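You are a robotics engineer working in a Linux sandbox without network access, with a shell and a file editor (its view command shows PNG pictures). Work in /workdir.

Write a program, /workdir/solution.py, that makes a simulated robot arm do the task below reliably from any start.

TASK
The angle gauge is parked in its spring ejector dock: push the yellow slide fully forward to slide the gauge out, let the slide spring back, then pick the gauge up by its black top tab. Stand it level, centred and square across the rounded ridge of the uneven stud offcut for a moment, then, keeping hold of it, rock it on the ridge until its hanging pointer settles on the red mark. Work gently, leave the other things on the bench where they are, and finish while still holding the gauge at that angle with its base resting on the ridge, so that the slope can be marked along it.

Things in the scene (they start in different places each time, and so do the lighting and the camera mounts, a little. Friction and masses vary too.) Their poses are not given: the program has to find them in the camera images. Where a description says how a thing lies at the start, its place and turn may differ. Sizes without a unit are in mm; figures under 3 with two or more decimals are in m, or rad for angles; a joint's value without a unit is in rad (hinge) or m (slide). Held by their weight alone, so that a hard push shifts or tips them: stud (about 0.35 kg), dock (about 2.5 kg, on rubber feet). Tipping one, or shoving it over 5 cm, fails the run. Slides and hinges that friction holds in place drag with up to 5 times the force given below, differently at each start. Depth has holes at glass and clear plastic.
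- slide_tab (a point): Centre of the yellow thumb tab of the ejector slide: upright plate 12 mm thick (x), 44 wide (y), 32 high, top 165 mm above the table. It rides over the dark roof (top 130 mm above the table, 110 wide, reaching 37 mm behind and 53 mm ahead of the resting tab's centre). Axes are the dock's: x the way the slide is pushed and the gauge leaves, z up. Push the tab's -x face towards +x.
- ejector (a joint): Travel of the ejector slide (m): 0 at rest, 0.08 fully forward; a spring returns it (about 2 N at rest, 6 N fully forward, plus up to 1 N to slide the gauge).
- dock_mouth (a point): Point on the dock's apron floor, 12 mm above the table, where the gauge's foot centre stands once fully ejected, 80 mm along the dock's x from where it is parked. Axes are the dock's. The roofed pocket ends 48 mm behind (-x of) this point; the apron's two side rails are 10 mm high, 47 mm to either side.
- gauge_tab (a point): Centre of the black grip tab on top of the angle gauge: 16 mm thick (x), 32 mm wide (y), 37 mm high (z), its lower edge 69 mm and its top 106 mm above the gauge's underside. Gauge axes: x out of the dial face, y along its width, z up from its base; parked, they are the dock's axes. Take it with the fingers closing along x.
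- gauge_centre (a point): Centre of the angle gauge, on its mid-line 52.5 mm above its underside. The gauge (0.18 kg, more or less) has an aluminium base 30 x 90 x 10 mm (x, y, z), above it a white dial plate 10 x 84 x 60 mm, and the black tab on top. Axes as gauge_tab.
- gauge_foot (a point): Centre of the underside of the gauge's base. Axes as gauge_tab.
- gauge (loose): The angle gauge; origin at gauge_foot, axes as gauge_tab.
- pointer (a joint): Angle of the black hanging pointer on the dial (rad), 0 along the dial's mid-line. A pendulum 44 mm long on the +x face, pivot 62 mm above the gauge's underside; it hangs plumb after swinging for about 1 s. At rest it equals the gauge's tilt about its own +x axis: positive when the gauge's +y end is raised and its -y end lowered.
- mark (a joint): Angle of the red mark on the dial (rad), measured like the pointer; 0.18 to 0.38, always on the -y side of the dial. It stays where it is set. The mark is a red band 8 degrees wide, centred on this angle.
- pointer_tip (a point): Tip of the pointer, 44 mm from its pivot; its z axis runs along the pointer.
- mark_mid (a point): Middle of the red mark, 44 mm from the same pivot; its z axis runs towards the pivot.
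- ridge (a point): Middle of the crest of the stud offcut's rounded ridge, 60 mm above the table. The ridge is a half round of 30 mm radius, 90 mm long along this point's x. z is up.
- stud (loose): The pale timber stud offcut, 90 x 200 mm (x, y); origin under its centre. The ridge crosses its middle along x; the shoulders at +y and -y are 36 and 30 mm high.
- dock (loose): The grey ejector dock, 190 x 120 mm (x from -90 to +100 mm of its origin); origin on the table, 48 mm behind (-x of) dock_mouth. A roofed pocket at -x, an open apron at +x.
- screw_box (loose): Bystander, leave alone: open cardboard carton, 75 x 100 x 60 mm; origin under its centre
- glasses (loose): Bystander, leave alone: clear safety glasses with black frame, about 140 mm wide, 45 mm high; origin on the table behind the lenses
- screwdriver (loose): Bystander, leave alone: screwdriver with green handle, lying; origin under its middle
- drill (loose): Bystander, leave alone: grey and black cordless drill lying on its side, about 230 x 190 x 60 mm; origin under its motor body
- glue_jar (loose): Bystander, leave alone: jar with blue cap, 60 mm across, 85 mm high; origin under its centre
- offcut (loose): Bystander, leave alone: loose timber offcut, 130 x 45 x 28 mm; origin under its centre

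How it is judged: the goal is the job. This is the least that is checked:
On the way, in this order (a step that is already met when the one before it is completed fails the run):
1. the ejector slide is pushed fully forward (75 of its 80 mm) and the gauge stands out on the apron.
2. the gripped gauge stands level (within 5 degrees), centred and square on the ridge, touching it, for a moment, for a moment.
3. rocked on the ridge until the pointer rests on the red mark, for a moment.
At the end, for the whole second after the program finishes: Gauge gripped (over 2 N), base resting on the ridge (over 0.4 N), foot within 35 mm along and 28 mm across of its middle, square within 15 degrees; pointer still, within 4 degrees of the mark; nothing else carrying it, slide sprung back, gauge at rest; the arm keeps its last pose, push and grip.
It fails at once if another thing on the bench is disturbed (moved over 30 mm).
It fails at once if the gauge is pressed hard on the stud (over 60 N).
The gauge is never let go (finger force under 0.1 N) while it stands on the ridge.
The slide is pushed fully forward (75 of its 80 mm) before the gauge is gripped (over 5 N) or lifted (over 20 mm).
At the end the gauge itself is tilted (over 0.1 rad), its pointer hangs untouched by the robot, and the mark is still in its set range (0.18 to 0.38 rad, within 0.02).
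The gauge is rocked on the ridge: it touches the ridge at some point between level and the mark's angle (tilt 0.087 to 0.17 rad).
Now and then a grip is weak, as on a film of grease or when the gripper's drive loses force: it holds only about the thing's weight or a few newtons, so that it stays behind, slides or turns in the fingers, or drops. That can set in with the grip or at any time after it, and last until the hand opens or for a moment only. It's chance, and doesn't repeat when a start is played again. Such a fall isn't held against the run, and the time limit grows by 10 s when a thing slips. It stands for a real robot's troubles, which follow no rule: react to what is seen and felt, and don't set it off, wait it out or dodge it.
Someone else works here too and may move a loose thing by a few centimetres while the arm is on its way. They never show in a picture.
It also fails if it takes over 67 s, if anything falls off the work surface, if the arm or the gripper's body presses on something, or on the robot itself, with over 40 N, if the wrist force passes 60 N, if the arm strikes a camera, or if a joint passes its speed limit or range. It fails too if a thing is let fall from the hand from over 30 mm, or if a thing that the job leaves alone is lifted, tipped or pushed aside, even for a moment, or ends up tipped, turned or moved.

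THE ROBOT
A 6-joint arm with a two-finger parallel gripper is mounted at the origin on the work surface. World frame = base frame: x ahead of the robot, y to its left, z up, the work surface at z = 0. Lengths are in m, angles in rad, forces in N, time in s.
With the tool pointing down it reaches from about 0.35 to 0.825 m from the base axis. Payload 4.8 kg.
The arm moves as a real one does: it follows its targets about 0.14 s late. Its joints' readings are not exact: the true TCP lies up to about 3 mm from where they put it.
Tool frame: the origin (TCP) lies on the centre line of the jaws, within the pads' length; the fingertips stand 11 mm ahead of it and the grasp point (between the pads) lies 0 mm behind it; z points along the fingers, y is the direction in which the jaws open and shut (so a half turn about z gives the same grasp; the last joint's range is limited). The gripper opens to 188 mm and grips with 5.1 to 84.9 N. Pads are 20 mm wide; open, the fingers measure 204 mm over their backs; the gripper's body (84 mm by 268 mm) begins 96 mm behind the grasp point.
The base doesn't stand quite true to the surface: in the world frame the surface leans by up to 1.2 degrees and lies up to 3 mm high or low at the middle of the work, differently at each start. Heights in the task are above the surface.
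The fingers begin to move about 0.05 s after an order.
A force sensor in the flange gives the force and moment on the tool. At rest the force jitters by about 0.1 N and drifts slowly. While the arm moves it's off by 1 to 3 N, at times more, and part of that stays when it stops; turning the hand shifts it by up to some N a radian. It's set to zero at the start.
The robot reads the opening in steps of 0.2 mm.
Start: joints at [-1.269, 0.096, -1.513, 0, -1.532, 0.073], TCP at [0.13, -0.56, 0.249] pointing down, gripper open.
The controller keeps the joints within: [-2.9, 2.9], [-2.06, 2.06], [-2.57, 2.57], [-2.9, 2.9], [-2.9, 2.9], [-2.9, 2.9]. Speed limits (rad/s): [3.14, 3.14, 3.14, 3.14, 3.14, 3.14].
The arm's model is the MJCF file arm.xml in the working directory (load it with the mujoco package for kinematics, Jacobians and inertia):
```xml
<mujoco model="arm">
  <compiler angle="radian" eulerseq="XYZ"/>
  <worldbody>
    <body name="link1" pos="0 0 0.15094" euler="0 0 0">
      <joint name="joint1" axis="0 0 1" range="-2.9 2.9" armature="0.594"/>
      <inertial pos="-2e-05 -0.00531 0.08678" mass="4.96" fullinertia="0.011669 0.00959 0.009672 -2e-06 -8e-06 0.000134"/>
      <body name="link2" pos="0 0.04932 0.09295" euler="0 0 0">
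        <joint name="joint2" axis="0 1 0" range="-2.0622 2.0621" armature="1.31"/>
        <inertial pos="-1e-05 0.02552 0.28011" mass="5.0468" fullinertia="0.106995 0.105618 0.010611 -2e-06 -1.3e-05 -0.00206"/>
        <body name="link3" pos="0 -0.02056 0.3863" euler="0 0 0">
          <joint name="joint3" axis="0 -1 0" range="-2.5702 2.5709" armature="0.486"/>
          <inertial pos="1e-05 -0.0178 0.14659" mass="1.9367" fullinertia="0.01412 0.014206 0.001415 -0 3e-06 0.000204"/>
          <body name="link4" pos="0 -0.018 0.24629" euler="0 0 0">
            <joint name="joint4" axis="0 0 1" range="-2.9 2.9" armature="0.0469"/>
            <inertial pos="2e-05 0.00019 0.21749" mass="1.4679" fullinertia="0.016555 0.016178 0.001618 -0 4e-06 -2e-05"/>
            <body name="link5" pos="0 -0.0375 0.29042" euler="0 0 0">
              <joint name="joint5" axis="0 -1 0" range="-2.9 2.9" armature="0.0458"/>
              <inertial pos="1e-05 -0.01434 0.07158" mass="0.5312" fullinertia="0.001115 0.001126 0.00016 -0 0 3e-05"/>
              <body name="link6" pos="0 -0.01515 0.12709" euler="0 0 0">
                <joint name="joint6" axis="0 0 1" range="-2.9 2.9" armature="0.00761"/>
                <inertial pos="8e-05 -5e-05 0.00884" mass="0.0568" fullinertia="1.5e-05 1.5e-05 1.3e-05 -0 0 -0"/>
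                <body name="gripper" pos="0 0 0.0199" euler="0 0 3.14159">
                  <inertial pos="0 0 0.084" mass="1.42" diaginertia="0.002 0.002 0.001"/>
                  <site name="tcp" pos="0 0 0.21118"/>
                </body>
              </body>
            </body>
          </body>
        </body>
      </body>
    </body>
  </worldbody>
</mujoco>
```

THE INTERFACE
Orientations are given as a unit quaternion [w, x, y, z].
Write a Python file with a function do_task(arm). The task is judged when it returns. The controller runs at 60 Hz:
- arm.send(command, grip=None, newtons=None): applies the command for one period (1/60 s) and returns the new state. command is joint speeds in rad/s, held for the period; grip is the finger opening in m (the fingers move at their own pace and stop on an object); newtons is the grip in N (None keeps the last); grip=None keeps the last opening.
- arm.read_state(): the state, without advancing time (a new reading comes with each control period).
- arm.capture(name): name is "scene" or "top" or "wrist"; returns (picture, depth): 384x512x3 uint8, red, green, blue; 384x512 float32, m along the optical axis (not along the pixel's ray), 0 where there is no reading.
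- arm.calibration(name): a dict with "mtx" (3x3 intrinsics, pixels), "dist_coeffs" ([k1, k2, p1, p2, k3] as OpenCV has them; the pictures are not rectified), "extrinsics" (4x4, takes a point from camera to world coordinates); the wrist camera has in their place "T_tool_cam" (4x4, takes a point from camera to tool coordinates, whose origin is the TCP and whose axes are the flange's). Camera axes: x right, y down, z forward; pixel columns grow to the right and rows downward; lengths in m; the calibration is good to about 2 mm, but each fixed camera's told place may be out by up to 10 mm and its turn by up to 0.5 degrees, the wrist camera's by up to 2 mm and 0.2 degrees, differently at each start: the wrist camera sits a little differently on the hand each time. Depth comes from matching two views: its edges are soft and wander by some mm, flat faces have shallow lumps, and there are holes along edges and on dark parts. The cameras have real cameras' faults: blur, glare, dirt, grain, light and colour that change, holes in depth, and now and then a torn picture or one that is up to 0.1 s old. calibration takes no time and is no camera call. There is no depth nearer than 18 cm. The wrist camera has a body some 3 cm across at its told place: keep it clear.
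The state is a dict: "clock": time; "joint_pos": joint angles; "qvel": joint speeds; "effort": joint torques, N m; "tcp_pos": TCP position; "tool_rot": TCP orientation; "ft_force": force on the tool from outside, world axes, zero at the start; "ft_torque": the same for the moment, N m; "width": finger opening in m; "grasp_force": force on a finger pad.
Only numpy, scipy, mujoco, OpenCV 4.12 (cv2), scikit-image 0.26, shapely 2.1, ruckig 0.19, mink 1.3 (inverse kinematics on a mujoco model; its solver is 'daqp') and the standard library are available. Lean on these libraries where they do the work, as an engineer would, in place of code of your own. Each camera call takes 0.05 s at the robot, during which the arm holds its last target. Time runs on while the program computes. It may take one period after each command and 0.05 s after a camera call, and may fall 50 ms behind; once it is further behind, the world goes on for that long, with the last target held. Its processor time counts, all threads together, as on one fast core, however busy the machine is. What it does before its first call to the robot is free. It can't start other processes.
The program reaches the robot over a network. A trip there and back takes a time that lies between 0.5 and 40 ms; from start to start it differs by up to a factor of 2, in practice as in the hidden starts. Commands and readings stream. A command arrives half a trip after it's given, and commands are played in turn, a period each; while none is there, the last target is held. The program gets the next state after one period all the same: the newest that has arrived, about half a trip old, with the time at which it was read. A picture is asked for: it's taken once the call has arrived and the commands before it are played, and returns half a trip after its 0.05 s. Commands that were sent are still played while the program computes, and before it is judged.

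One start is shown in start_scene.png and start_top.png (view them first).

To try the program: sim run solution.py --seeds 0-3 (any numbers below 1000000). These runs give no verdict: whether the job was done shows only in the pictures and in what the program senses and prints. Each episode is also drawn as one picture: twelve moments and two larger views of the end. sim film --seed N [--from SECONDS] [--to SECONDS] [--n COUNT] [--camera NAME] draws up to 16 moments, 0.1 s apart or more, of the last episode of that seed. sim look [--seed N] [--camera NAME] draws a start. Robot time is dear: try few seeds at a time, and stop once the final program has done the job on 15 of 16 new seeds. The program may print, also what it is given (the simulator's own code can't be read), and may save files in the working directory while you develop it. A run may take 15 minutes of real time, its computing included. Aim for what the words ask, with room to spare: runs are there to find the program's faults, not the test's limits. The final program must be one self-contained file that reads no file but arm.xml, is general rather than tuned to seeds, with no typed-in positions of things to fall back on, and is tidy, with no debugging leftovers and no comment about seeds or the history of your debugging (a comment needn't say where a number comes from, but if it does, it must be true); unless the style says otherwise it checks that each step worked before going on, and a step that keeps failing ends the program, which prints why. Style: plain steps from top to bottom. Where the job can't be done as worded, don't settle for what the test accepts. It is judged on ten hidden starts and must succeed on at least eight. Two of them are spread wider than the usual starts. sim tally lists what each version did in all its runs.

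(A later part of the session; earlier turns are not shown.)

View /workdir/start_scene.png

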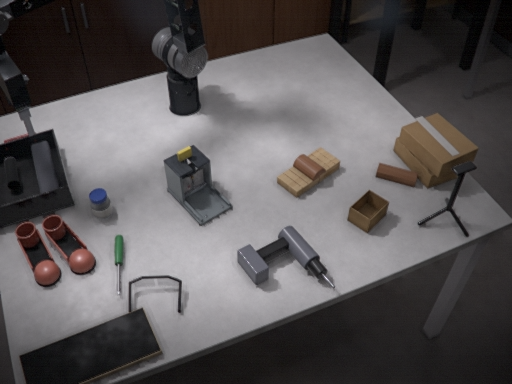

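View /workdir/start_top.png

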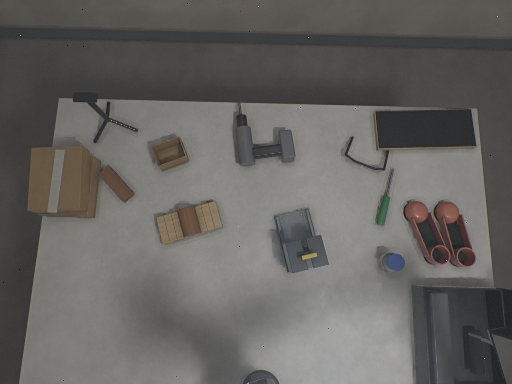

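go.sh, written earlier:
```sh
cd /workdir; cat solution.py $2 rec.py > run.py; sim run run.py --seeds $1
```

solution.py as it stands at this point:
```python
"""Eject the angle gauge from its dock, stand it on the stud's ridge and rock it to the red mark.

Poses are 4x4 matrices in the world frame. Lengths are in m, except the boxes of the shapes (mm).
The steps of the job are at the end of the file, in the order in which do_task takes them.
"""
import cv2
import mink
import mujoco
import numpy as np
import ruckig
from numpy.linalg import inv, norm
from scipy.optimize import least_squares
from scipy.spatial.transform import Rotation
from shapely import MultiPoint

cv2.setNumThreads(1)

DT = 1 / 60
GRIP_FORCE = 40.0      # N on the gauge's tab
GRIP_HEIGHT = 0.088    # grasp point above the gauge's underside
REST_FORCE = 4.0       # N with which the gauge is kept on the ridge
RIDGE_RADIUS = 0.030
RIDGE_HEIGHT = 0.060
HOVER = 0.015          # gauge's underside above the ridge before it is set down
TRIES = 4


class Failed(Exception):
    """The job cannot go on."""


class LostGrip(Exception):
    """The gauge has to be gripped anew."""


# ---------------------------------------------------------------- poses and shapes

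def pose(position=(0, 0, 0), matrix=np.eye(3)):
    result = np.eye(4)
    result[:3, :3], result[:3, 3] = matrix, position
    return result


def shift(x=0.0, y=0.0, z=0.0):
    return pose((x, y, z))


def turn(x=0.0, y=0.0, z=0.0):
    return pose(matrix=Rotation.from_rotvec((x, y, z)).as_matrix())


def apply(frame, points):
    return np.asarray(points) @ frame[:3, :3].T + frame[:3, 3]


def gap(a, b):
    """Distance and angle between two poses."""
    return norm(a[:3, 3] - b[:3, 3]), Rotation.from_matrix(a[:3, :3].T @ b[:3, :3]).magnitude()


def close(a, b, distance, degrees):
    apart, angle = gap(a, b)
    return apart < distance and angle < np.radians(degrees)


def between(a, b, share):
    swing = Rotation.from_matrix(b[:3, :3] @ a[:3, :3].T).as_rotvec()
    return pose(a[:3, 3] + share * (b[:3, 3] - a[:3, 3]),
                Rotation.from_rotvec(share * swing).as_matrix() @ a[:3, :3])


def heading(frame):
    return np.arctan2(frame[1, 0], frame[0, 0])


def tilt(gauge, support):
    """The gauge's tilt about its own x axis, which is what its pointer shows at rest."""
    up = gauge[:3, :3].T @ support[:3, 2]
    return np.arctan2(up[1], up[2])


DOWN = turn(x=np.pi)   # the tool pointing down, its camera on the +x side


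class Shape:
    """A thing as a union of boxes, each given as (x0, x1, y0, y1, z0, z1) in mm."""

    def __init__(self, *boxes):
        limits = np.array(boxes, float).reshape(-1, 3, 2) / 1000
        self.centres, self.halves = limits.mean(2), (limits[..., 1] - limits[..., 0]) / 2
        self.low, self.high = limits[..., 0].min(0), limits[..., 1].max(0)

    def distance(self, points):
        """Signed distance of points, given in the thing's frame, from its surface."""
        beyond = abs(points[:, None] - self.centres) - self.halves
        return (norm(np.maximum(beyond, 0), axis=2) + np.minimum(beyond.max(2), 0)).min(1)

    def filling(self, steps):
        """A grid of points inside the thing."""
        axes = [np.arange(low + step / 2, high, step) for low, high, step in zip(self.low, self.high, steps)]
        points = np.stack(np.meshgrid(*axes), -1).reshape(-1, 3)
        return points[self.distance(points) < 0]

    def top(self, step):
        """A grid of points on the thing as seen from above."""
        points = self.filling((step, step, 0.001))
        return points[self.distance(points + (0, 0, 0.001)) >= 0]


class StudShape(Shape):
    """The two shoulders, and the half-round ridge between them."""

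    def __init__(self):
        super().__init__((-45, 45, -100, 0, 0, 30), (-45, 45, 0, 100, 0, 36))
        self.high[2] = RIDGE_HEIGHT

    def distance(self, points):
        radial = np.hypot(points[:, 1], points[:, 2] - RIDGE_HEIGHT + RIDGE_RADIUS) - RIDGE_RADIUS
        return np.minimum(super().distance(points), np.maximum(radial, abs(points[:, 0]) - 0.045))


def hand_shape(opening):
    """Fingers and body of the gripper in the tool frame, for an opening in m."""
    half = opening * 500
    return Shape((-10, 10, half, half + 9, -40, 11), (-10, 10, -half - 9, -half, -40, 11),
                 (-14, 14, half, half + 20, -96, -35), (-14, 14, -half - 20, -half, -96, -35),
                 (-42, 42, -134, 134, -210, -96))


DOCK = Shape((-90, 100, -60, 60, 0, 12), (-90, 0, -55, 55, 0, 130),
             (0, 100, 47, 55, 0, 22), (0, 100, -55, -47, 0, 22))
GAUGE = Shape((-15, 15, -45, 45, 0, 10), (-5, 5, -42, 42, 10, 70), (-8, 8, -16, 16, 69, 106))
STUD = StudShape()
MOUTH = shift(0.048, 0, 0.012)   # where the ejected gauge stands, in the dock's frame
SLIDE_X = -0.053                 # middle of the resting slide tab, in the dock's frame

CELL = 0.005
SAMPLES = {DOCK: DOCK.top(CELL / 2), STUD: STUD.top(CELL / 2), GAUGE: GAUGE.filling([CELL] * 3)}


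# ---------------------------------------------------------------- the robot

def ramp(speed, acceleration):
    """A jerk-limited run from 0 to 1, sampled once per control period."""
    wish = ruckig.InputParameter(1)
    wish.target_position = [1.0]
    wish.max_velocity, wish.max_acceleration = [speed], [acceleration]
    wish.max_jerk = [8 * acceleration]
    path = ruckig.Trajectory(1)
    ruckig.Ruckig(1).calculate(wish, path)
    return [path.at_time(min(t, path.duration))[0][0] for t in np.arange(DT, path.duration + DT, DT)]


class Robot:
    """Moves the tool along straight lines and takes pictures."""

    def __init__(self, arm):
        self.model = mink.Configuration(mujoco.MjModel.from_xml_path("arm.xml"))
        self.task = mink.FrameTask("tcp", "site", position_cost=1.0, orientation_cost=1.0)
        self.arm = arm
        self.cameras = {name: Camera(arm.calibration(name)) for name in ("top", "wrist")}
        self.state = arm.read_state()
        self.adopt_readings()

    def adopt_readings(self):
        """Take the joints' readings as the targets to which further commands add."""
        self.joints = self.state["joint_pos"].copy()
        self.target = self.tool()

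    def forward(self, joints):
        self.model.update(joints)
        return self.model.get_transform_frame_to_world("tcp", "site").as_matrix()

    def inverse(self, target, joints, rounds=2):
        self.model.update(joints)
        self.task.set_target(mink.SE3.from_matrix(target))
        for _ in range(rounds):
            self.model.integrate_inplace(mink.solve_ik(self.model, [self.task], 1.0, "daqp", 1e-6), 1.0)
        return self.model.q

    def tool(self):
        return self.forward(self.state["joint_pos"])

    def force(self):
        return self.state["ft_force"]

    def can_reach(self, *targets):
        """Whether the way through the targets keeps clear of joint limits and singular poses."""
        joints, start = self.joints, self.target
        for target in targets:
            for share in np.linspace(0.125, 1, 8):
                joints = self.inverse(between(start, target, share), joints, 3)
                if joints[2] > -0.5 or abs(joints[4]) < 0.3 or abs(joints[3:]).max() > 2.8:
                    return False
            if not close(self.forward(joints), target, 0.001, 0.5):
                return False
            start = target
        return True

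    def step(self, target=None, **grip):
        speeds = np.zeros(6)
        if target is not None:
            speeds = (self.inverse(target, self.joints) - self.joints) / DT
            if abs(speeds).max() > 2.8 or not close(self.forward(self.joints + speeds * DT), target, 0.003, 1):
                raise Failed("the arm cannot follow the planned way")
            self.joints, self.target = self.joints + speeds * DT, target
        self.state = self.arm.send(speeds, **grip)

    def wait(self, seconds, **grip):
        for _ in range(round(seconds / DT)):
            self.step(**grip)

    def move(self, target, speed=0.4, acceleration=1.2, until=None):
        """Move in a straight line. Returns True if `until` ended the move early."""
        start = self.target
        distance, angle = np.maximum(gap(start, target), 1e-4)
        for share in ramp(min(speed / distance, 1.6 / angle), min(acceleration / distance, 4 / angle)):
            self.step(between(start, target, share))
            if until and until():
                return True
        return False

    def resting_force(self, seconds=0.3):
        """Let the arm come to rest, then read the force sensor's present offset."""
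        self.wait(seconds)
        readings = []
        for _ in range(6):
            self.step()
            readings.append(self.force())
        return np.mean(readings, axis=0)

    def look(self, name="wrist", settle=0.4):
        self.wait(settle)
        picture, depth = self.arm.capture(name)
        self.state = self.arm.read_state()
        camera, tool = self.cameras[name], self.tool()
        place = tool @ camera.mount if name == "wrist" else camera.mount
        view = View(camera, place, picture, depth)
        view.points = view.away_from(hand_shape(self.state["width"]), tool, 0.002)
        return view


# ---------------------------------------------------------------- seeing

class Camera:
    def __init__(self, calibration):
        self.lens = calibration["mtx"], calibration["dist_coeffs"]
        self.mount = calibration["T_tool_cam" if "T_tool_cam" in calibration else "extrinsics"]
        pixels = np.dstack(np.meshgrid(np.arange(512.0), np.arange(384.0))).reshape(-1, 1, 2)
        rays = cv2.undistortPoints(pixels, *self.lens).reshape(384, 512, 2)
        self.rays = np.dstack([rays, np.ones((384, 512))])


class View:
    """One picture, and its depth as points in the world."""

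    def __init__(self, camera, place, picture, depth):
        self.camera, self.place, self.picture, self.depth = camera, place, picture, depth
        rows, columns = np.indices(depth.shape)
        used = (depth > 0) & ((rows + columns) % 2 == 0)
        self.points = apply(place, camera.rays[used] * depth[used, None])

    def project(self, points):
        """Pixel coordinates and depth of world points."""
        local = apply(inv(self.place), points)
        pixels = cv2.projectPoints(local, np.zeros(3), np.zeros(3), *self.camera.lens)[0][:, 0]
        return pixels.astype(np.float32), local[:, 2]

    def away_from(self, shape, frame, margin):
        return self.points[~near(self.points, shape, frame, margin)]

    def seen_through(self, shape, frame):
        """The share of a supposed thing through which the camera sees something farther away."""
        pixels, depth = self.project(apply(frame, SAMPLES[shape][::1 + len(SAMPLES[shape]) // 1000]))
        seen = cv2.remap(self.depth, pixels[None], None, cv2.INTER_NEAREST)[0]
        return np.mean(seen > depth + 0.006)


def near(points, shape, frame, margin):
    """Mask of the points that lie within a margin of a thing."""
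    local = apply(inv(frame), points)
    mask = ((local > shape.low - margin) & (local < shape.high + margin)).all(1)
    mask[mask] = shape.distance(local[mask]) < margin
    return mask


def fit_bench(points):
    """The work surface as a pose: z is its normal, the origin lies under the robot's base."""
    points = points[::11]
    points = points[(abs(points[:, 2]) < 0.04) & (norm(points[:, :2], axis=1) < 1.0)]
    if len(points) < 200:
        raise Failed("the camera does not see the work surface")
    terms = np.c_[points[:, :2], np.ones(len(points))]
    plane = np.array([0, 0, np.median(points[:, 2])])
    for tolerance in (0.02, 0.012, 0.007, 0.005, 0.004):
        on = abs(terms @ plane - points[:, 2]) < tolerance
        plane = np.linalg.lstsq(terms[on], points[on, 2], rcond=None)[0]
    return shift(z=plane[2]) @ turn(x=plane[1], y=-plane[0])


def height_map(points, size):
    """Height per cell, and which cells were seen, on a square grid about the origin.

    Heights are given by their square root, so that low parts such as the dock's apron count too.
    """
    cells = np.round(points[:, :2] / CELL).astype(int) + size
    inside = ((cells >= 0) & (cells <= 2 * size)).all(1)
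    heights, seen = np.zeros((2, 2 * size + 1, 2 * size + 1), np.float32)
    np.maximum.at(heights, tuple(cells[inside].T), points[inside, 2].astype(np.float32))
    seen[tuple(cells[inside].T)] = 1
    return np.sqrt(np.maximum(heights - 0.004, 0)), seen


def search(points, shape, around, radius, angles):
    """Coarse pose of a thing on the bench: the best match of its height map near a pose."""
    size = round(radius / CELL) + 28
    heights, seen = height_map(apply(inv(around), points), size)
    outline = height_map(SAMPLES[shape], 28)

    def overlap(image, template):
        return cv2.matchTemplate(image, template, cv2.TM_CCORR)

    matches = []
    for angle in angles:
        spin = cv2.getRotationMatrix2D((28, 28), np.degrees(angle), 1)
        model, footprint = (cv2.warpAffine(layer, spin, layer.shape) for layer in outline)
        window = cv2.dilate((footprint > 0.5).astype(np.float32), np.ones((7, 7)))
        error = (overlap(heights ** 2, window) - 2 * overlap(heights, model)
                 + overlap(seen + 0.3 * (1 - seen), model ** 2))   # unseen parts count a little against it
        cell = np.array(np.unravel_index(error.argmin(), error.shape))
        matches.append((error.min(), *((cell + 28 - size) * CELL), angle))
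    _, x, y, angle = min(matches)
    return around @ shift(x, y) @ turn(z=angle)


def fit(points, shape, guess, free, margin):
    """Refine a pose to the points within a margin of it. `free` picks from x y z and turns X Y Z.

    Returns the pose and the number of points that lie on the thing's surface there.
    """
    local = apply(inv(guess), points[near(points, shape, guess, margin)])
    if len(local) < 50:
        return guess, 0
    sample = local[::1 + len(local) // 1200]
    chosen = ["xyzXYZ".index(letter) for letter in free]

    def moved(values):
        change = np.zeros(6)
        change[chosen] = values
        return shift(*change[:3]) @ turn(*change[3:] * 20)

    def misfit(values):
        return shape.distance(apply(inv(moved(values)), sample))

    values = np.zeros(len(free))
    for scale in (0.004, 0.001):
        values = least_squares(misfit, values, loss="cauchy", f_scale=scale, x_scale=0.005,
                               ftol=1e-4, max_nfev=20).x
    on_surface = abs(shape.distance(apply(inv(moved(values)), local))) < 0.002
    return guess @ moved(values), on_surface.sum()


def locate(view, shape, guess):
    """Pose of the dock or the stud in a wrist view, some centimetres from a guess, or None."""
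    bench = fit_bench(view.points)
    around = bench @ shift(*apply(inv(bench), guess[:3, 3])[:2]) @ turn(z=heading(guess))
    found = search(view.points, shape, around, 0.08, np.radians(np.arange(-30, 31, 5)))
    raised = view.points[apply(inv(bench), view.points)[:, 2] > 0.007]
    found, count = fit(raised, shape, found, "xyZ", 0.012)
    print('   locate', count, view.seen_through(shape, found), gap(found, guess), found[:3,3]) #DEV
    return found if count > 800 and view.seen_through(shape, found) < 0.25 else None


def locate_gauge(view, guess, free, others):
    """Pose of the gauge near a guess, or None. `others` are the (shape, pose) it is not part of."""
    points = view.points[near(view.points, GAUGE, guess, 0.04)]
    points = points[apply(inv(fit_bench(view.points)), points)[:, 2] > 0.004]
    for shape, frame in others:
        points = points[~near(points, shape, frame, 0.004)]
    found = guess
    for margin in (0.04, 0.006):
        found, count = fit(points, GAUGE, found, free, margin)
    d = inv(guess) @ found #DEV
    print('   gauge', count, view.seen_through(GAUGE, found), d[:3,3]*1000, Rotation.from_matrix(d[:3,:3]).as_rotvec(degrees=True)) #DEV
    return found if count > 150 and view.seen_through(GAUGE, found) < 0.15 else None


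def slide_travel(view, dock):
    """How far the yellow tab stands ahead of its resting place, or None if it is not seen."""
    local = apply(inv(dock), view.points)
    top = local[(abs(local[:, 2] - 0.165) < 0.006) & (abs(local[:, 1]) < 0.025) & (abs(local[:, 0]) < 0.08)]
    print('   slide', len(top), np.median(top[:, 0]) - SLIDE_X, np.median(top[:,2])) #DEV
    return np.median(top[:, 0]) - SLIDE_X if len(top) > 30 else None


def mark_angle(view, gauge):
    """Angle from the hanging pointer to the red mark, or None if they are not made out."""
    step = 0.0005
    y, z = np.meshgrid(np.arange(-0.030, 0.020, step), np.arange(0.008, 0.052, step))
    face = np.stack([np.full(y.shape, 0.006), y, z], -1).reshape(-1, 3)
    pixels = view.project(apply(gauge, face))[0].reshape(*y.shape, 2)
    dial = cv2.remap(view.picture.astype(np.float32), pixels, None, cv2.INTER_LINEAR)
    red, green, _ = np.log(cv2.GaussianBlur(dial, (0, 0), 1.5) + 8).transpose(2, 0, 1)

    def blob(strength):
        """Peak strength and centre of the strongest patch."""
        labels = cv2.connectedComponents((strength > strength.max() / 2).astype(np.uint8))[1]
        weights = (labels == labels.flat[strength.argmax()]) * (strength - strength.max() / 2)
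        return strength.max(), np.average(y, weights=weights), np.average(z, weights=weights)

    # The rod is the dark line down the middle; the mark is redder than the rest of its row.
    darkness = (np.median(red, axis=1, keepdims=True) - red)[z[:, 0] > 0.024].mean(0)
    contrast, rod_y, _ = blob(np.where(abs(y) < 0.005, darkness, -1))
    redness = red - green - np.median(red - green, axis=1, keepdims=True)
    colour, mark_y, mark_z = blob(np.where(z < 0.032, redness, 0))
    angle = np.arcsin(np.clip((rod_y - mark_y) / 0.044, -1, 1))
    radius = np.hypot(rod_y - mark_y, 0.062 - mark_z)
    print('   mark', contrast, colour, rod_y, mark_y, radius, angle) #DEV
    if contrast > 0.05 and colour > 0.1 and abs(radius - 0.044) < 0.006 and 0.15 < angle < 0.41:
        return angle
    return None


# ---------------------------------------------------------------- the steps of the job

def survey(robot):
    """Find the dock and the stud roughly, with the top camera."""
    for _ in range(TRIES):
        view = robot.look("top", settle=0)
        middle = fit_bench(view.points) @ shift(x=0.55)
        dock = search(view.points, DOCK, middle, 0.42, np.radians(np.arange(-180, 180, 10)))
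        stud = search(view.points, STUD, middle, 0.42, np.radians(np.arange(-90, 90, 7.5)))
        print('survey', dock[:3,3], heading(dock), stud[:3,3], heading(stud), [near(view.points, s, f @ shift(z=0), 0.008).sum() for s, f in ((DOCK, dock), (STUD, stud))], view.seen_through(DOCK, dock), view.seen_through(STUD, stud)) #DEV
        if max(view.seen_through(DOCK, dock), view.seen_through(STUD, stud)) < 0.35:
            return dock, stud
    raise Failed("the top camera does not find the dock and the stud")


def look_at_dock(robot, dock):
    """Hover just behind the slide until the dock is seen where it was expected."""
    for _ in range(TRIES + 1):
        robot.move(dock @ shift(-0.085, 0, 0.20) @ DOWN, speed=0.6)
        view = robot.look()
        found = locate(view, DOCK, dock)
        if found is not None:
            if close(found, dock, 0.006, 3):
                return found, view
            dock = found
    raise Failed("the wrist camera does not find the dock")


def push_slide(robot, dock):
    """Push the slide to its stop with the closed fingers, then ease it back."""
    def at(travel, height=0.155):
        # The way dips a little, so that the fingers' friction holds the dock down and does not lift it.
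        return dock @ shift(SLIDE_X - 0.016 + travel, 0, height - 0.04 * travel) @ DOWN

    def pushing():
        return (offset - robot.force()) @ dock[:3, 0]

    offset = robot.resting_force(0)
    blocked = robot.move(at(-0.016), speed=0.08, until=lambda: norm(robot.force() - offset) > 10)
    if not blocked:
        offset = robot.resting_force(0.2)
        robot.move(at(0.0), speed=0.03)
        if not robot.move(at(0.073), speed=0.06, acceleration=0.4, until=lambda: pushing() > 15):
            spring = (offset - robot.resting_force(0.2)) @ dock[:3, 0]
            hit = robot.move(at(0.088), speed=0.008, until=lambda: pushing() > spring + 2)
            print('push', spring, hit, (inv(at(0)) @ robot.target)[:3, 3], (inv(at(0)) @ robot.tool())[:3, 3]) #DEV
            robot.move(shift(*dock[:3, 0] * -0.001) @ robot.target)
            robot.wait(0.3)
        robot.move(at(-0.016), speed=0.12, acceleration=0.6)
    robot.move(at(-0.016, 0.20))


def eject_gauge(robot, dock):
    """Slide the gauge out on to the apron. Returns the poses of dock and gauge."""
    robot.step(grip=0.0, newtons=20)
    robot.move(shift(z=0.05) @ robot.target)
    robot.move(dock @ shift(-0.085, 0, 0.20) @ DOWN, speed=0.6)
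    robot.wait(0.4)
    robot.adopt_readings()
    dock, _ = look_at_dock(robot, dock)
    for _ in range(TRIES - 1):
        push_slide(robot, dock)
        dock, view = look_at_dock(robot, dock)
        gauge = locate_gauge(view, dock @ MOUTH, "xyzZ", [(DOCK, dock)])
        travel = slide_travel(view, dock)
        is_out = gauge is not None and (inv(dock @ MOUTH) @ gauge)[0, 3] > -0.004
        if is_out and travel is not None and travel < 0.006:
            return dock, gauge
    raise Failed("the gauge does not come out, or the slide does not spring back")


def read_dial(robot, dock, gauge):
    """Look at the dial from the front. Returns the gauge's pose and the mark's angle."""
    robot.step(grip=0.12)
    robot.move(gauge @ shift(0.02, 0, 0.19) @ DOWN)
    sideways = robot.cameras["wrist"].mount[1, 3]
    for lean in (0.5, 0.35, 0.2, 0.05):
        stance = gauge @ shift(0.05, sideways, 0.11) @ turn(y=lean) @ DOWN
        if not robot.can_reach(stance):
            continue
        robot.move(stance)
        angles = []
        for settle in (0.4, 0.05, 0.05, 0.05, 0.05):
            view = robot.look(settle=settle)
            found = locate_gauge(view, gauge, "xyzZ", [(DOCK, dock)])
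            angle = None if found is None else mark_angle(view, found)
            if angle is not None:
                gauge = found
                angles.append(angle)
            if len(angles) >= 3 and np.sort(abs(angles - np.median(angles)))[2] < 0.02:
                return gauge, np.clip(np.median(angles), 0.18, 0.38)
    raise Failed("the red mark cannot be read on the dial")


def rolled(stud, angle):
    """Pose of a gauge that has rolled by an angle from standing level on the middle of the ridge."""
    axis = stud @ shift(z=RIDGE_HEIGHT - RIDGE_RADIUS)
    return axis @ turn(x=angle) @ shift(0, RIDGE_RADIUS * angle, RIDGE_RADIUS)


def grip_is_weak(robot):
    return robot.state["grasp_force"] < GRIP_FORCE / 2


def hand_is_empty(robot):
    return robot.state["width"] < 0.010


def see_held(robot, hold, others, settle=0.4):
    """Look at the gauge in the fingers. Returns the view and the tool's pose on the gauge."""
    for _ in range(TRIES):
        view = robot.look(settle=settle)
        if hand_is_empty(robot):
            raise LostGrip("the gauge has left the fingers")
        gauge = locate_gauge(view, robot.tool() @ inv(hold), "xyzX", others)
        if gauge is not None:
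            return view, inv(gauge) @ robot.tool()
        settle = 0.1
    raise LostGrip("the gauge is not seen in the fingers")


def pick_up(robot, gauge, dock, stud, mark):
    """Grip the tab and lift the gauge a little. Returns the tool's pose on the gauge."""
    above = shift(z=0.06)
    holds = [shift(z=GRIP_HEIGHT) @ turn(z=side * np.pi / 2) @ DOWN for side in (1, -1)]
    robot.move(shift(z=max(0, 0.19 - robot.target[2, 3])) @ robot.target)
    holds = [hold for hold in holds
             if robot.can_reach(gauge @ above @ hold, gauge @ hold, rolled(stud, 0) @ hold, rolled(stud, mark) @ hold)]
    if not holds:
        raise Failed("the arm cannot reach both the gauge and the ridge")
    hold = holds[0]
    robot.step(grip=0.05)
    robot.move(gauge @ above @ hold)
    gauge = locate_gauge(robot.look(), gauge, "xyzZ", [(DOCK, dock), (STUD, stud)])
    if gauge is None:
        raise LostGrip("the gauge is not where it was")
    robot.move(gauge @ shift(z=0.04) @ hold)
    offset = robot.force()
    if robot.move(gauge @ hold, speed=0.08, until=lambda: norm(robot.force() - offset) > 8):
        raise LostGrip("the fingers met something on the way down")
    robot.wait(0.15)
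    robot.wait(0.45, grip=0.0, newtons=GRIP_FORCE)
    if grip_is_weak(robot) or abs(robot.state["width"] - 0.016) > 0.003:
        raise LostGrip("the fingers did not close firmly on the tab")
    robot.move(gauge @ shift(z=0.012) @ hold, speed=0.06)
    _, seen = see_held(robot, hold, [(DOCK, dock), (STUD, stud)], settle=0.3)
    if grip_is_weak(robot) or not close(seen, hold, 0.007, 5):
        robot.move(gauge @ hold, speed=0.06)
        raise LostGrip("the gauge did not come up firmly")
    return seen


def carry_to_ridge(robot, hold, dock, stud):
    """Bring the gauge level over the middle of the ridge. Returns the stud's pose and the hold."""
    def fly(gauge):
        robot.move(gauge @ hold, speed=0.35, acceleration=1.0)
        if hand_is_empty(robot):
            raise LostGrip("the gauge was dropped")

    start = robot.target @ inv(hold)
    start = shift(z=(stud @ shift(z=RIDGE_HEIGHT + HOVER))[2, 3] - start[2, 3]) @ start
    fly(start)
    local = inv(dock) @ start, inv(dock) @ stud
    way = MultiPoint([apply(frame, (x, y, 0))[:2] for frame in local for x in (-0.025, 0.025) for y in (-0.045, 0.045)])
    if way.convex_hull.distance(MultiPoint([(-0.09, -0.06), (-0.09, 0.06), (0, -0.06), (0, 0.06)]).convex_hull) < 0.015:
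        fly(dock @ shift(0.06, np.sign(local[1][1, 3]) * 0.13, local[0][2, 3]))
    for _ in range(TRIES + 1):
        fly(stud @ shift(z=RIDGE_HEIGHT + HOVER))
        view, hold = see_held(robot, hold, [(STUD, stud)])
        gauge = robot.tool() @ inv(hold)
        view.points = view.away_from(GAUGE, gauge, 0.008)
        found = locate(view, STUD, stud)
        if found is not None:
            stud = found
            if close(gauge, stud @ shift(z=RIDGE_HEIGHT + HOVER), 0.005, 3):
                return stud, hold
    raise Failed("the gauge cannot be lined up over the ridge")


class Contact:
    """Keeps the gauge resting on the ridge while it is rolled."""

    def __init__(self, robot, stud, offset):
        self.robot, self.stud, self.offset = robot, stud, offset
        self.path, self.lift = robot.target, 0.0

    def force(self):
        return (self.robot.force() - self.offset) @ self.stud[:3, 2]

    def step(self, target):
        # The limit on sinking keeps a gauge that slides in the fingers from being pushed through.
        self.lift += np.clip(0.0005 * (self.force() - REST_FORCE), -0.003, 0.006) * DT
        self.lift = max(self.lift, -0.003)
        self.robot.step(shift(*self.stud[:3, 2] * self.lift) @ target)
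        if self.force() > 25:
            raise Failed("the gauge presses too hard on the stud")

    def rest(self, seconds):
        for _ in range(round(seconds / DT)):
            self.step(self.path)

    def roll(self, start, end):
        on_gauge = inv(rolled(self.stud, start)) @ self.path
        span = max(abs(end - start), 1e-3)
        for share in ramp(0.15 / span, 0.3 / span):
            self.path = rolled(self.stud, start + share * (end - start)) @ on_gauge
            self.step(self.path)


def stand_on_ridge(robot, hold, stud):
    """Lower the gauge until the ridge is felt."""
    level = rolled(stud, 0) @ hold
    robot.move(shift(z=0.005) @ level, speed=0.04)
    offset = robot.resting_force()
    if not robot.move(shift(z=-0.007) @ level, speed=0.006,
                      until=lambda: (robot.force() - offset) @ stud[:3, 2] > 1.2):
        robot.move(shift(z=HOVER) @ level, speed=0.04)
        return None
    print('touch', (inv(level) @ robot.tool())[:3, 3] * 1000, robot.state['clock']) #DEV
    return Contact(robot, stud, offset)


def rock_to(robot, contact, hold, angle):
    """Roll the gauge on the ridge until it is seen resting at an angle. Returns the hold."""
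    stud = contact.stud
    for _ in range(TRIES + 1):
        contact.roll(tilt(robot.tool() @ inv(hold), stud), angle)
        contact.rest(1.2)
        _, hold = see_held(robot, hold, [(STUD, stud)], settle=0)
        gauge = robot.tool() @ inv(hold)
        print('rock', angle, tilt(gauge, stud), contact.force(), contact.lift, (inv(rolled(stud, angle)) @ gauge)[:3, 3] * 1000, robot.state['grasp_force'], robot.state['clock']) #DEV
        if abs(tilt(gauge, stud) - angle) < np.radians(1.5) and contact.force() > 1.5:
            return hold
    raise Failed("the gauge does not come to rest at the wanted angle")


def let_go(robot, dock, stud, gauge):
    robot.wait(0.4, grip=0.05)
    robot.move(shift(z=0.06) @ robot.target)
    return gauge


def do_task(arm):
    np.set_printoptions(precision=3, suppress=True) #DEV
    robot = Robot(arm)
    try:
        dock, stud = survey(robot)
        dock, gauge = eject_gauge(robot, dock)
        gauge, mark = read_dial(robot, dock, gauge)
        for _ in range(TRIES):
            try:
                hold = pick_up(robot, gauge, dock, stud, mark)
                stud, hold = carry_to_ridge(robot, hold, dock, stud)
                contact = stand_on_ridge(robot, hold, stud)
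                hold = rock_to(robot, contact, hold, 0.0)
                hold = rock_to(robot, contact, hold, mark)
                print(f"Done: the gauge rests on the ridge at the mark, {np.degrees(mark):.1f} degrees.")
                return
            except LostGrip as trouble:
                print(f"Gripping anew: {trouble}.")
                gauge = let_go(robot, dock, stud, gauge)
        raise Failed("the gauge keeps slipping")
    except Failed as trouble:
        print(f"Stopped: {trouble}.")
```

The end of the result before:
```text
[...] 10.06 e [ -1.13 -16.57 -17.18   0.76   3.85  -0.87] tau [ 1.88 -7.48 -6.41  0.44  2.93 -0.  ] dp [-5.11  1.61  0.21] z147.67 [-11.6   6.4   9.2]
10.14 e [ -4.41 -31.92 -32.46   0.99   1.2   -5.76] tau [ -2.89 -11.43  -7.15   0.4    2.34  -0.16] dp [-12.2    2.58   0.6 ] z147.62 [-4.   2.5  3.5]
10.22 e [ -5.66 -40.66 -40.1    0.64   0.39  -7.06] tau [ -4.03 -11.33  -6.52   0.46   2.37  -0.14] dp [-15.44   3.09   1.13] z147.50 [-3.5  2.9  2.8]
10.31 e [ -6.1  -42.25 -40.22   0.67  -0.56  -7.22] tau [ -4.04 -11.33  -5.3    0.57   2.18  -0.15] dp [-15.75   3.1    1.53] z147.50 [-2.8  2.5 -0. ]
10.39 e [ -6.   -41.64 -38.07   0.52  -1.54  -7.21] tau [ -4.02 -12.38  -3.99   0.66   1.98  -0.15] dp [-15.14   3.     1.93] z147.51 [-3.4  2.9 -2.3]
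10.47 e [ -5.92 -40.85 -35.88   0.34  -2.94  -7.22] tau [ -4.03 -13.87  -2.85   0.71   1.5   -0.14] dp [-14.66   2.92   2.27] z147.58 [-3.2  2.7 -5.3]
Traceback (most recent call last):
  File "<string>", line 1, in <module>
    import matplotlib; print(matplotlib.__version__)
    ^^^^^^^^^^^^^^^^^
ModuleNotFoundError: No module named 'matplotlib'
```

```bash
cd /workdir; python - <<'E'
s=open('solution.py').read()
def rep(a,b):
    global s
    assert a in s,a
    s=s.replace(a,b)
def block(a,b,new):
    global s
    i=s.index(a); j=s.index(b,i); s=s[:i]+new+s[j:]
block("class Contact:","    def rest(self",'''class Contact:
    """Keeps the gauge resting on the ridge while it is rolled."""

    def __init__(self, robot, stud, hold, offset):
        self.robot, self.stud, self.offset = robot, stud, offset
        self.path, self.gauge_in_tool = robot.target, inv(hold)
        self.lowest = self.clearance(robot.tool()) - 0.003

    def force(self):
        return (self.robot.force() - self.offset) @ (self.path @ self.gauge_in_tool)[:3, 2]

    def clearance(self, tool):
        """Distance of the gauge's underside from the ridge, for a pose of the tool."""
        axis = apply(self.stud, (0, 0, RIDGE_HEIGHT - RIDGE_RADIUS))
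        return -apply(inv(tool @ self.gauge_in_tool), axis)[2] - RIDGE_RADIUS

    def step(self, give=None):
        """Aim a little above or below where the gauge is, by how much it presses too hard or too lightly.

        The limit on sinking keeps a gauge that slides in the fingers from being pushed through them.
        """
        if give is None:
            give = 0.0002 * (self.force() - REST_FORCE)
        wanted = max(self.clearance(self.robot.tool()) + give, self.lowest)
        self.path = shift(*(self.path @ self.gauge_in_tool)[:3, 2] * (wanted - self.clearance(self.path))) @ self.path
        self.robot.step(self.path)
        if self.force() > 30:
            raise Failed("the gauge presses too hard on the stud")

''')
rep("            self.step(self.path)\n\n    def roll","            self.step()\n\n    def roll")
block("        on_gauge = inv(rolled","\n\ndef stand_on_ridge",'''        span, angle = max(abs(end - start), 1e-3), start
        for share in ramp(0.15 / span, 0.25 / span):
            last, angle = angle, start + share * (end - start)
            self.path = rolled(self.stud, angle) @ inv(rolled(self.stud, last)) @ self.path
            self.step()
''')
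rep("Contact(robot, stud, offset)","Contact(robot, stud, hold, offset)")
rep("contact.lift,","contact.clearance(robot.tool()),")
rep('''                print(f"Done''','''                contact.step(give=-0.0003)
                robot.wait(1.0) #DEV
                print('end', contact.force()) #DEV
                print(f"Done''')
rep('''            robot.move(shift(*dock[:3, 0] * -0.001) @ robot.target)
            robot.wait(0.3)
''','')
rep("0.04 * travel","0.03 * travel")
rep("np.full(y.shape, 0.006)","np.full(y.shape, 0.0055)")
rep("np.where(z < 0.032, redness, 0)","np.where(z < 0.036, redness, 0)")
rep("angle = np.arcsin(np.clip((rod_y - mark_y) / 0.044, -1, 1))","angle = np.arctan2(rod_y - mark_y, 0.062 - mark_z)")
rep("abs(radius - 0.044) < 0.006","0.033 < radius < 0.047")
open('solution.py','w').write(s)
E
cat > fz.py <<'E'
import pickle,glob,sys,os,numpy as np,cv2
fs=sorted(glob.glob('d/r_*.pkl'),key=os.path.getmtime)[-int(sys.argv[1]):]; rows=[]
for f in fs:
    o=pickle.load(open(f,'rb')); L=[l[1] for l in o['log']]; L=L[-600:]
    im=np.full((200,1250,3),255,np.uint8); F=np.array([s['ft_force'] for s in L]); 
    for k in range(-5,21,5): cv2.line(im,(0,150-k*7),(1250,150-k*7),(0,0,0) if k==0 else (220,220,220))
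    F=F-np.median(F[:60],0)
    for j,c in enumerate([(0,0,255),(0,160,0),(255,0,0)]): cv2.polylines(im,[np.c_[np.arange(len(L))*2,150-F[:,j]*7].astype(np.int32)],False,c)
    from scipy.spatial.transform import Rotation as R
    t=np.degrees(np.arccos(-R.from_quat([s['tool_rot'] for s in L],scalar_first=True).as_matrix()[:,2,2]))
    cv2.polylines(im,[np.c_[np.arange(len(L))*2,150-t*7].astype(np.int32)],False,(0,0,0))
    cv2.putText(im,f,(5,15),0,.5,(0,0,0)); rows.append(im)
cv2.imwrite('m.png',np.vstack(rows))
E
sh go.sh 3-5; python fz.py 3
```

View /workdir/m.png

```text
seed 3: ran (32.1 s, 0.57 s of it while the program computed)
  peaks (forces smoothed over 0.04 s; joint_speed as a share of its limit): {'wrist_N': 11.6, 'joint_speed': 0.54}; upsets: ['stud was moved 25 mm at 13.2 s']
  printed:
    survey [ 0.58  -0.225 -0.004] 4.5856633658881005e-06 [ 0.6    0.065 -0.004] -0.2618375976892922 [np.int64(1106), np.int64(941)] 0.12719298245614036 0.11041666666666666
       locate 9078 0.05921052631578947 (np.float64(0.016175161703902857), 0.042535511957875236) [ 0.571 -0.211 -0.004]
       locate 9326 0.07675438596491228 (np.float64(0.0006789562527960796), 0.0054294742667433315) [ 0.572 -0.212 -0.004]
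    push 6.464724077793459 True [ 0.084 -0.     0.003] [0.082 0.    0.003]
       locate 7455 0.0668859649122807 (np.float64(0.0007066904304489549), 0.0047364943637291) [ 0.572 -0.212 -0.004]
       gauge 1516 0.0013020833333333333 [-0.854  0.755  0.084] [ 0.    -0.     0.271]
       slide 460 0.0015765911255186185 0.16463798292347398
       gauge 3579 0.0 [ 0.955 -0.795  1.378] [-0.    -0.    -0.525]
       mark 0.3604053 0.558054 -0.0005766702301436657 -0.011512857508802824 0.039864639542280804 0.2778960523550676
       gauge 3611 0.0 [0.019 0.179 0.102] [-0.    -0.     0.186]
       mark 0.34493542 0.54879236 -0.0010043343661971656 -0.01178462140434145 0.040011776474698744 0.2727988651437033
       gauge 3598 0.0 [-0.003 -0.074 -0.129] [-0.     0.    -0.084]
       mark 0.34620827 0.5500388 -0.0006584431504175645 -0.011678324882939519 0.03996803960359459 0.27933589318527036
       gauge 1096 0.01953125 [-0.477 -0.43  -0.863] [-0.    -0.     0.363]
       gauge 1466 0.0 [-0.851 -1.031  0.282] [-0.072  0.    -0.   ]
       gauge 1446 0.0013020833333333333 [0.208 0.125 0.01 ] [ 0.027 -0.    -0.   ]
       locate 5367 0.06145833333333333 (np.float64(0.031713042897881336), 0.02489546582496472) [ 0.58   0.09  -0.002]
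       gauge 1489 0.0 [ 0.179 -0.223  0.017] [-0.108  0.     0.   ]
       locate 4752 0.04375 (np.float64(0.0011141236176906875), 0.0072575508970576606) [ 0.581  0.089 -0.002]
    touch [ 0.812 -0.133  0.449] 24.375
       gauge 1478 0.0 [-0.163  0.193  0.005] [0.206 0.    0.   ]
    rock 0.0 0.0038510671341002 5.998414747438029 -0.0005219425069638815 [-0.328  1.067 -0.517] 39.96724605560303 25.8917
       gauge 1484 0.0 [ 0.084 -0.005  0.079] [-0.019 -0.    -0.   ]
    rock 0.2778960523550676 0.27059864653459703 9.326810417464984 -0.0009241459014230555 [ 0.239 -4.181 -0.883] 39.96863543987274 29.7083
    end 13.362511174183226
    Done: the gauge rests on the ridge at the mark, 15.9 degrees.
    saved 0.3585_0.0151
seed 4: ran (38.13 s, 0.59 s of it while the program computed)
  peaks (forces smoothed over 0.04 s; joint_speed as a share of its limit): {'wrist_N': 16.02, 'joint_speed': 0.53}
  printed:
    survey [ 0.53   0.115 -0.006] -0.17458043946596546 [ 0.65  -0.11  -0.008] -0.26185424969077026 [np.int64(1048), np.int64(939)] 0.15789473684210525 0.14375
       locate 9774 0.07346491228070176 (np.float64(0.0071230868757863885), 0.07214847710597623) [0.53  0.113 0.   ]
       locate 9418 0.0756578947368421 (np.float64(0.0012412973804363182), 0.010101379442354326) [0.529 0.114 0.001]
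    push 6.423579628126147 True [0.083 0.    0.002] [0.082 0.    0.002]
       locate 7538 0.06030701754385965 (np.float64(0.0008403868376087313), 0.0007758324122920772) [0.53  0.113 0.   ]
       gauge 1516 0.0013020833333333333 [-1.051 -0.349  0.109] [0.    0.    0.521]
       slide 444 0.0013609707955520647 0.16489086751061235
       gauge 3614 0.0 [-0.816  0.453  2.019] [ 0.     0.    -0.167]
       mark 0.2598807 0.42469525 0.0005038958126307869 -0.013051185987304217 0.04014898575739741 0.34438678536196005
       gauge 3627 0.0 [-0.093  0.139 -0.013] [-0.    -0.     0.058]
       mark 0.25953278 0.42727113 0.0003559360418921298 -0.013211245166975544 0.040242647234706976 0.34387145053007906
       gauge 3609 0.0 [0.046 0.022 0.042] [ 0.    -0.     0.114]
       mark 0.2569259 0.42563534 0.00038766115772294904 -0.013183589198962148 0.040126866029855976 0.34501264744817656
       gauge 1107 0.03515625 [ 0.943 -1.722 -1.472] [-0.    -0.     0.613]
       gauge 1464 0.0 [-0.695  1.557  0.486] [-0.206  0.    -0.   ]
       gauge 1389 0.0 [ 0.043 -7.214 -0.889] [-3.958 -0.     0.   ]
       locate 5431 0.04791666666666667 (np.float64(0.008402638274326111), 0.03302168168248217) [ 0.652 -0.109  0.   ]
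       gauge 1323 0.0013020833333333333 [ 0.458 -1.46  -0.58 ] [-0.914 -0.     0.   ]
       locate 4658 0.04583333333333333 (np.float64(0.0005871424157840823), 0.00611351573198003) [ 0.653 -0.109  0.001]
    touch [-2.21   0.382 -0.004] 24.4083
       gauge 1365 0.0013020833333333333 [-0.197 -0.462  1.554] [-0.349 -0.     0.   ]
    rock 0.0 -0.006425763439277014 4.987438039602444 -0.001768190869773957 [ 0.186 -1.966 -0.214] 35.44315695762634 25.9583
       gauge 1229 0.0 [-0.409 -0.213  2.364] [-0.135 -0.    -0.   ]
    rock 0.34438678536196005 0.3420512816721863 -0.5280926152981634 -0.0032440268386236606 [-0.197 -2.482  0.723] 40.00013530254364 30.275
       gauge 1205 0.0013020833333333333 [ 0.417  0.277 -0.   ] [ 0.299  0.    -0.   ]
    rock 0.34438678536196005 0.34950625345178365 -0.15007737499876114 -0.002637399823885462 [ 0.435 -2.064  1.35 ] 40.00024437904358 31.875
       gauge 1211 0.0 [-0.116 -0.08  -0.063] [-0.029  0.    -0.   ]
    rock 0.34438678536196005 0.3439741490382336 0.015485930530044063 -0.003180115466931907 [ 0.233 -2.207  0.7  ] 39.999985098838806 33.575
       gauge 1226 0.0 [ 0.022 -0.049  0.054] [-0.184  0.     0.   ]
    rock 0.34438678536196005 0.3407321207796578 0.005378858273309521 -0.0030192543449159663 [ 0.233 -2.195  0.915] 39.99987781047821 35.0917
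       gauge 1238 0.0 [-0.009  0.289 -0.048] [ 0.311  0.    -0.   ]
    rock 0.34438678536196005 0.3501198960217015 -0.12436658395363356 -0.002508394933641099 [ 0.08  -1.834  1.411] 39.99989569187164 36.7417
    Stopped: the gauge does not come to rest at the wanted angle.
    saved 0.3725_0.0146
seed 5: ran (32.51 s, 0.65 s of it while the program computed)
  peaks (forces smoothed over 0.04 s; joint_speed as a share of its limit): {'wrist_N': 12.85, 'joint_speed': 0.55}
  printed:
    survey [ 0.545  0.215 -0.003] -0.1744997110814502 [ 0.52  -0.215 -0.01 ] -0.13087256495065827 [np.int64(1145), np.int64(983)] 0.11513157894736842 0.13125
       locate 8939 0.07785087719298246 (np.float64(0.005558150964471405), 0.05886098661412165) [0.541 0.214 0.001]
       locate 8877 0.07236842105263158 (np.float64(0.000693880340582873), 0.005100522309809136) [0.542 0.214 0.001]
    push 6.744147336612523 True [0.082 0.    0.002] [ 0.081 -0.002  0.002]
       locate 7289 0.06907894736842106 (np.float64(0.0004644877225744083), 0.013897658175925457) [0.542 0.214 0.001]
       gauge 1514 0.0078125 [-0.728 -0.025  0.016] [ 0.     0.    -0.186]
       slide 441 0.0021897437229771513 0.16467486168088893
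       gauge 3322 0.0 [0.272 0.637 0.809] [-0.     0.    -0.038]
       mark 0.2978485 0.55995643 -0.00015684152287704622 -0.009845478331652075 0.039854497797423755 0.2455606670015562
       gauge 3221 0.0 [-0.404  0.055 -0.11 ] [-0.    -0.    -0.141]
       mark 0.21933754 0.51741505 0.0010332674902561881 -0.008593180910950605 0.03938948576622014 0.24689192794721046
       gauge 3372 0.0 [ 0.464 -0.019  0.11 ] [ 0.    -0.     0.131]
       mark 0.30528137 0.54817104 -3.8837194117600786e-05 -0.009714904704685409 0.03971453618459976 0.24611765415776676
       gauge 1081 0.014322916666666666 [-1.115  1.053 -0.577] [ 0.    -0.    -0.384]
       gauge 1429 0.0 [ 0.199 -0.755  0.468] [-0.113 -0.    -0.   ]
       gauge 1493 0.0 [-0.092 -0.228  0.067] [-0.06  0.    0.  ]
       locate 4697 0.04479166666666667 (np.float64(0.007755101168525496), 0.04726616646810782) [ 0.517 -0.209 -0.006]
       gauge 1485 0.0013020833333333333 [-0.069  0.201  0.   ] [ 0.007 -0.    -0.   ]
       locate 4593 0.04583333333333333 (np.float64(0.001273274327126972), 0.007163947452849996) [ 0.516 -0.21  -0.006]
    touch [0.549 0.257 0.475] 25.075
       gauge 1501 0.0 [ 0.077  0.256 -0.003] [ 0.208 -0.     0.   ]
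    rock 0.0 0.0036194152452339707 5.827338278581795 -0.0005165912857428394 [ 0.232  0.518 -0.52 ] 39.956034421920776 26.5917
       gauge 1458 0.0026041666666666665 [-0.025 -0.435  0.091] [-0.165  0.    -0.   ]
    rock 0.24611765415776676 0.23945408570499757 11.753230164020296 -0.00025824604576800414 [ 0.286  0.502 -0.23 ] 39.95645821094513 30.1917
    end 11.884174859314422
    Done: the gauge rests on the ridge at the mark, 14.1 degrees.
    saved 0.3684_0.0131
seed 3 drawn, picture: /workdir/pics/film_15_3.png
seed 4 drawn, picture: /workdir/pics/film_15_4.png
seed 5 drawn, picture: /workdir/pics/film_15_5.png
3 run
```

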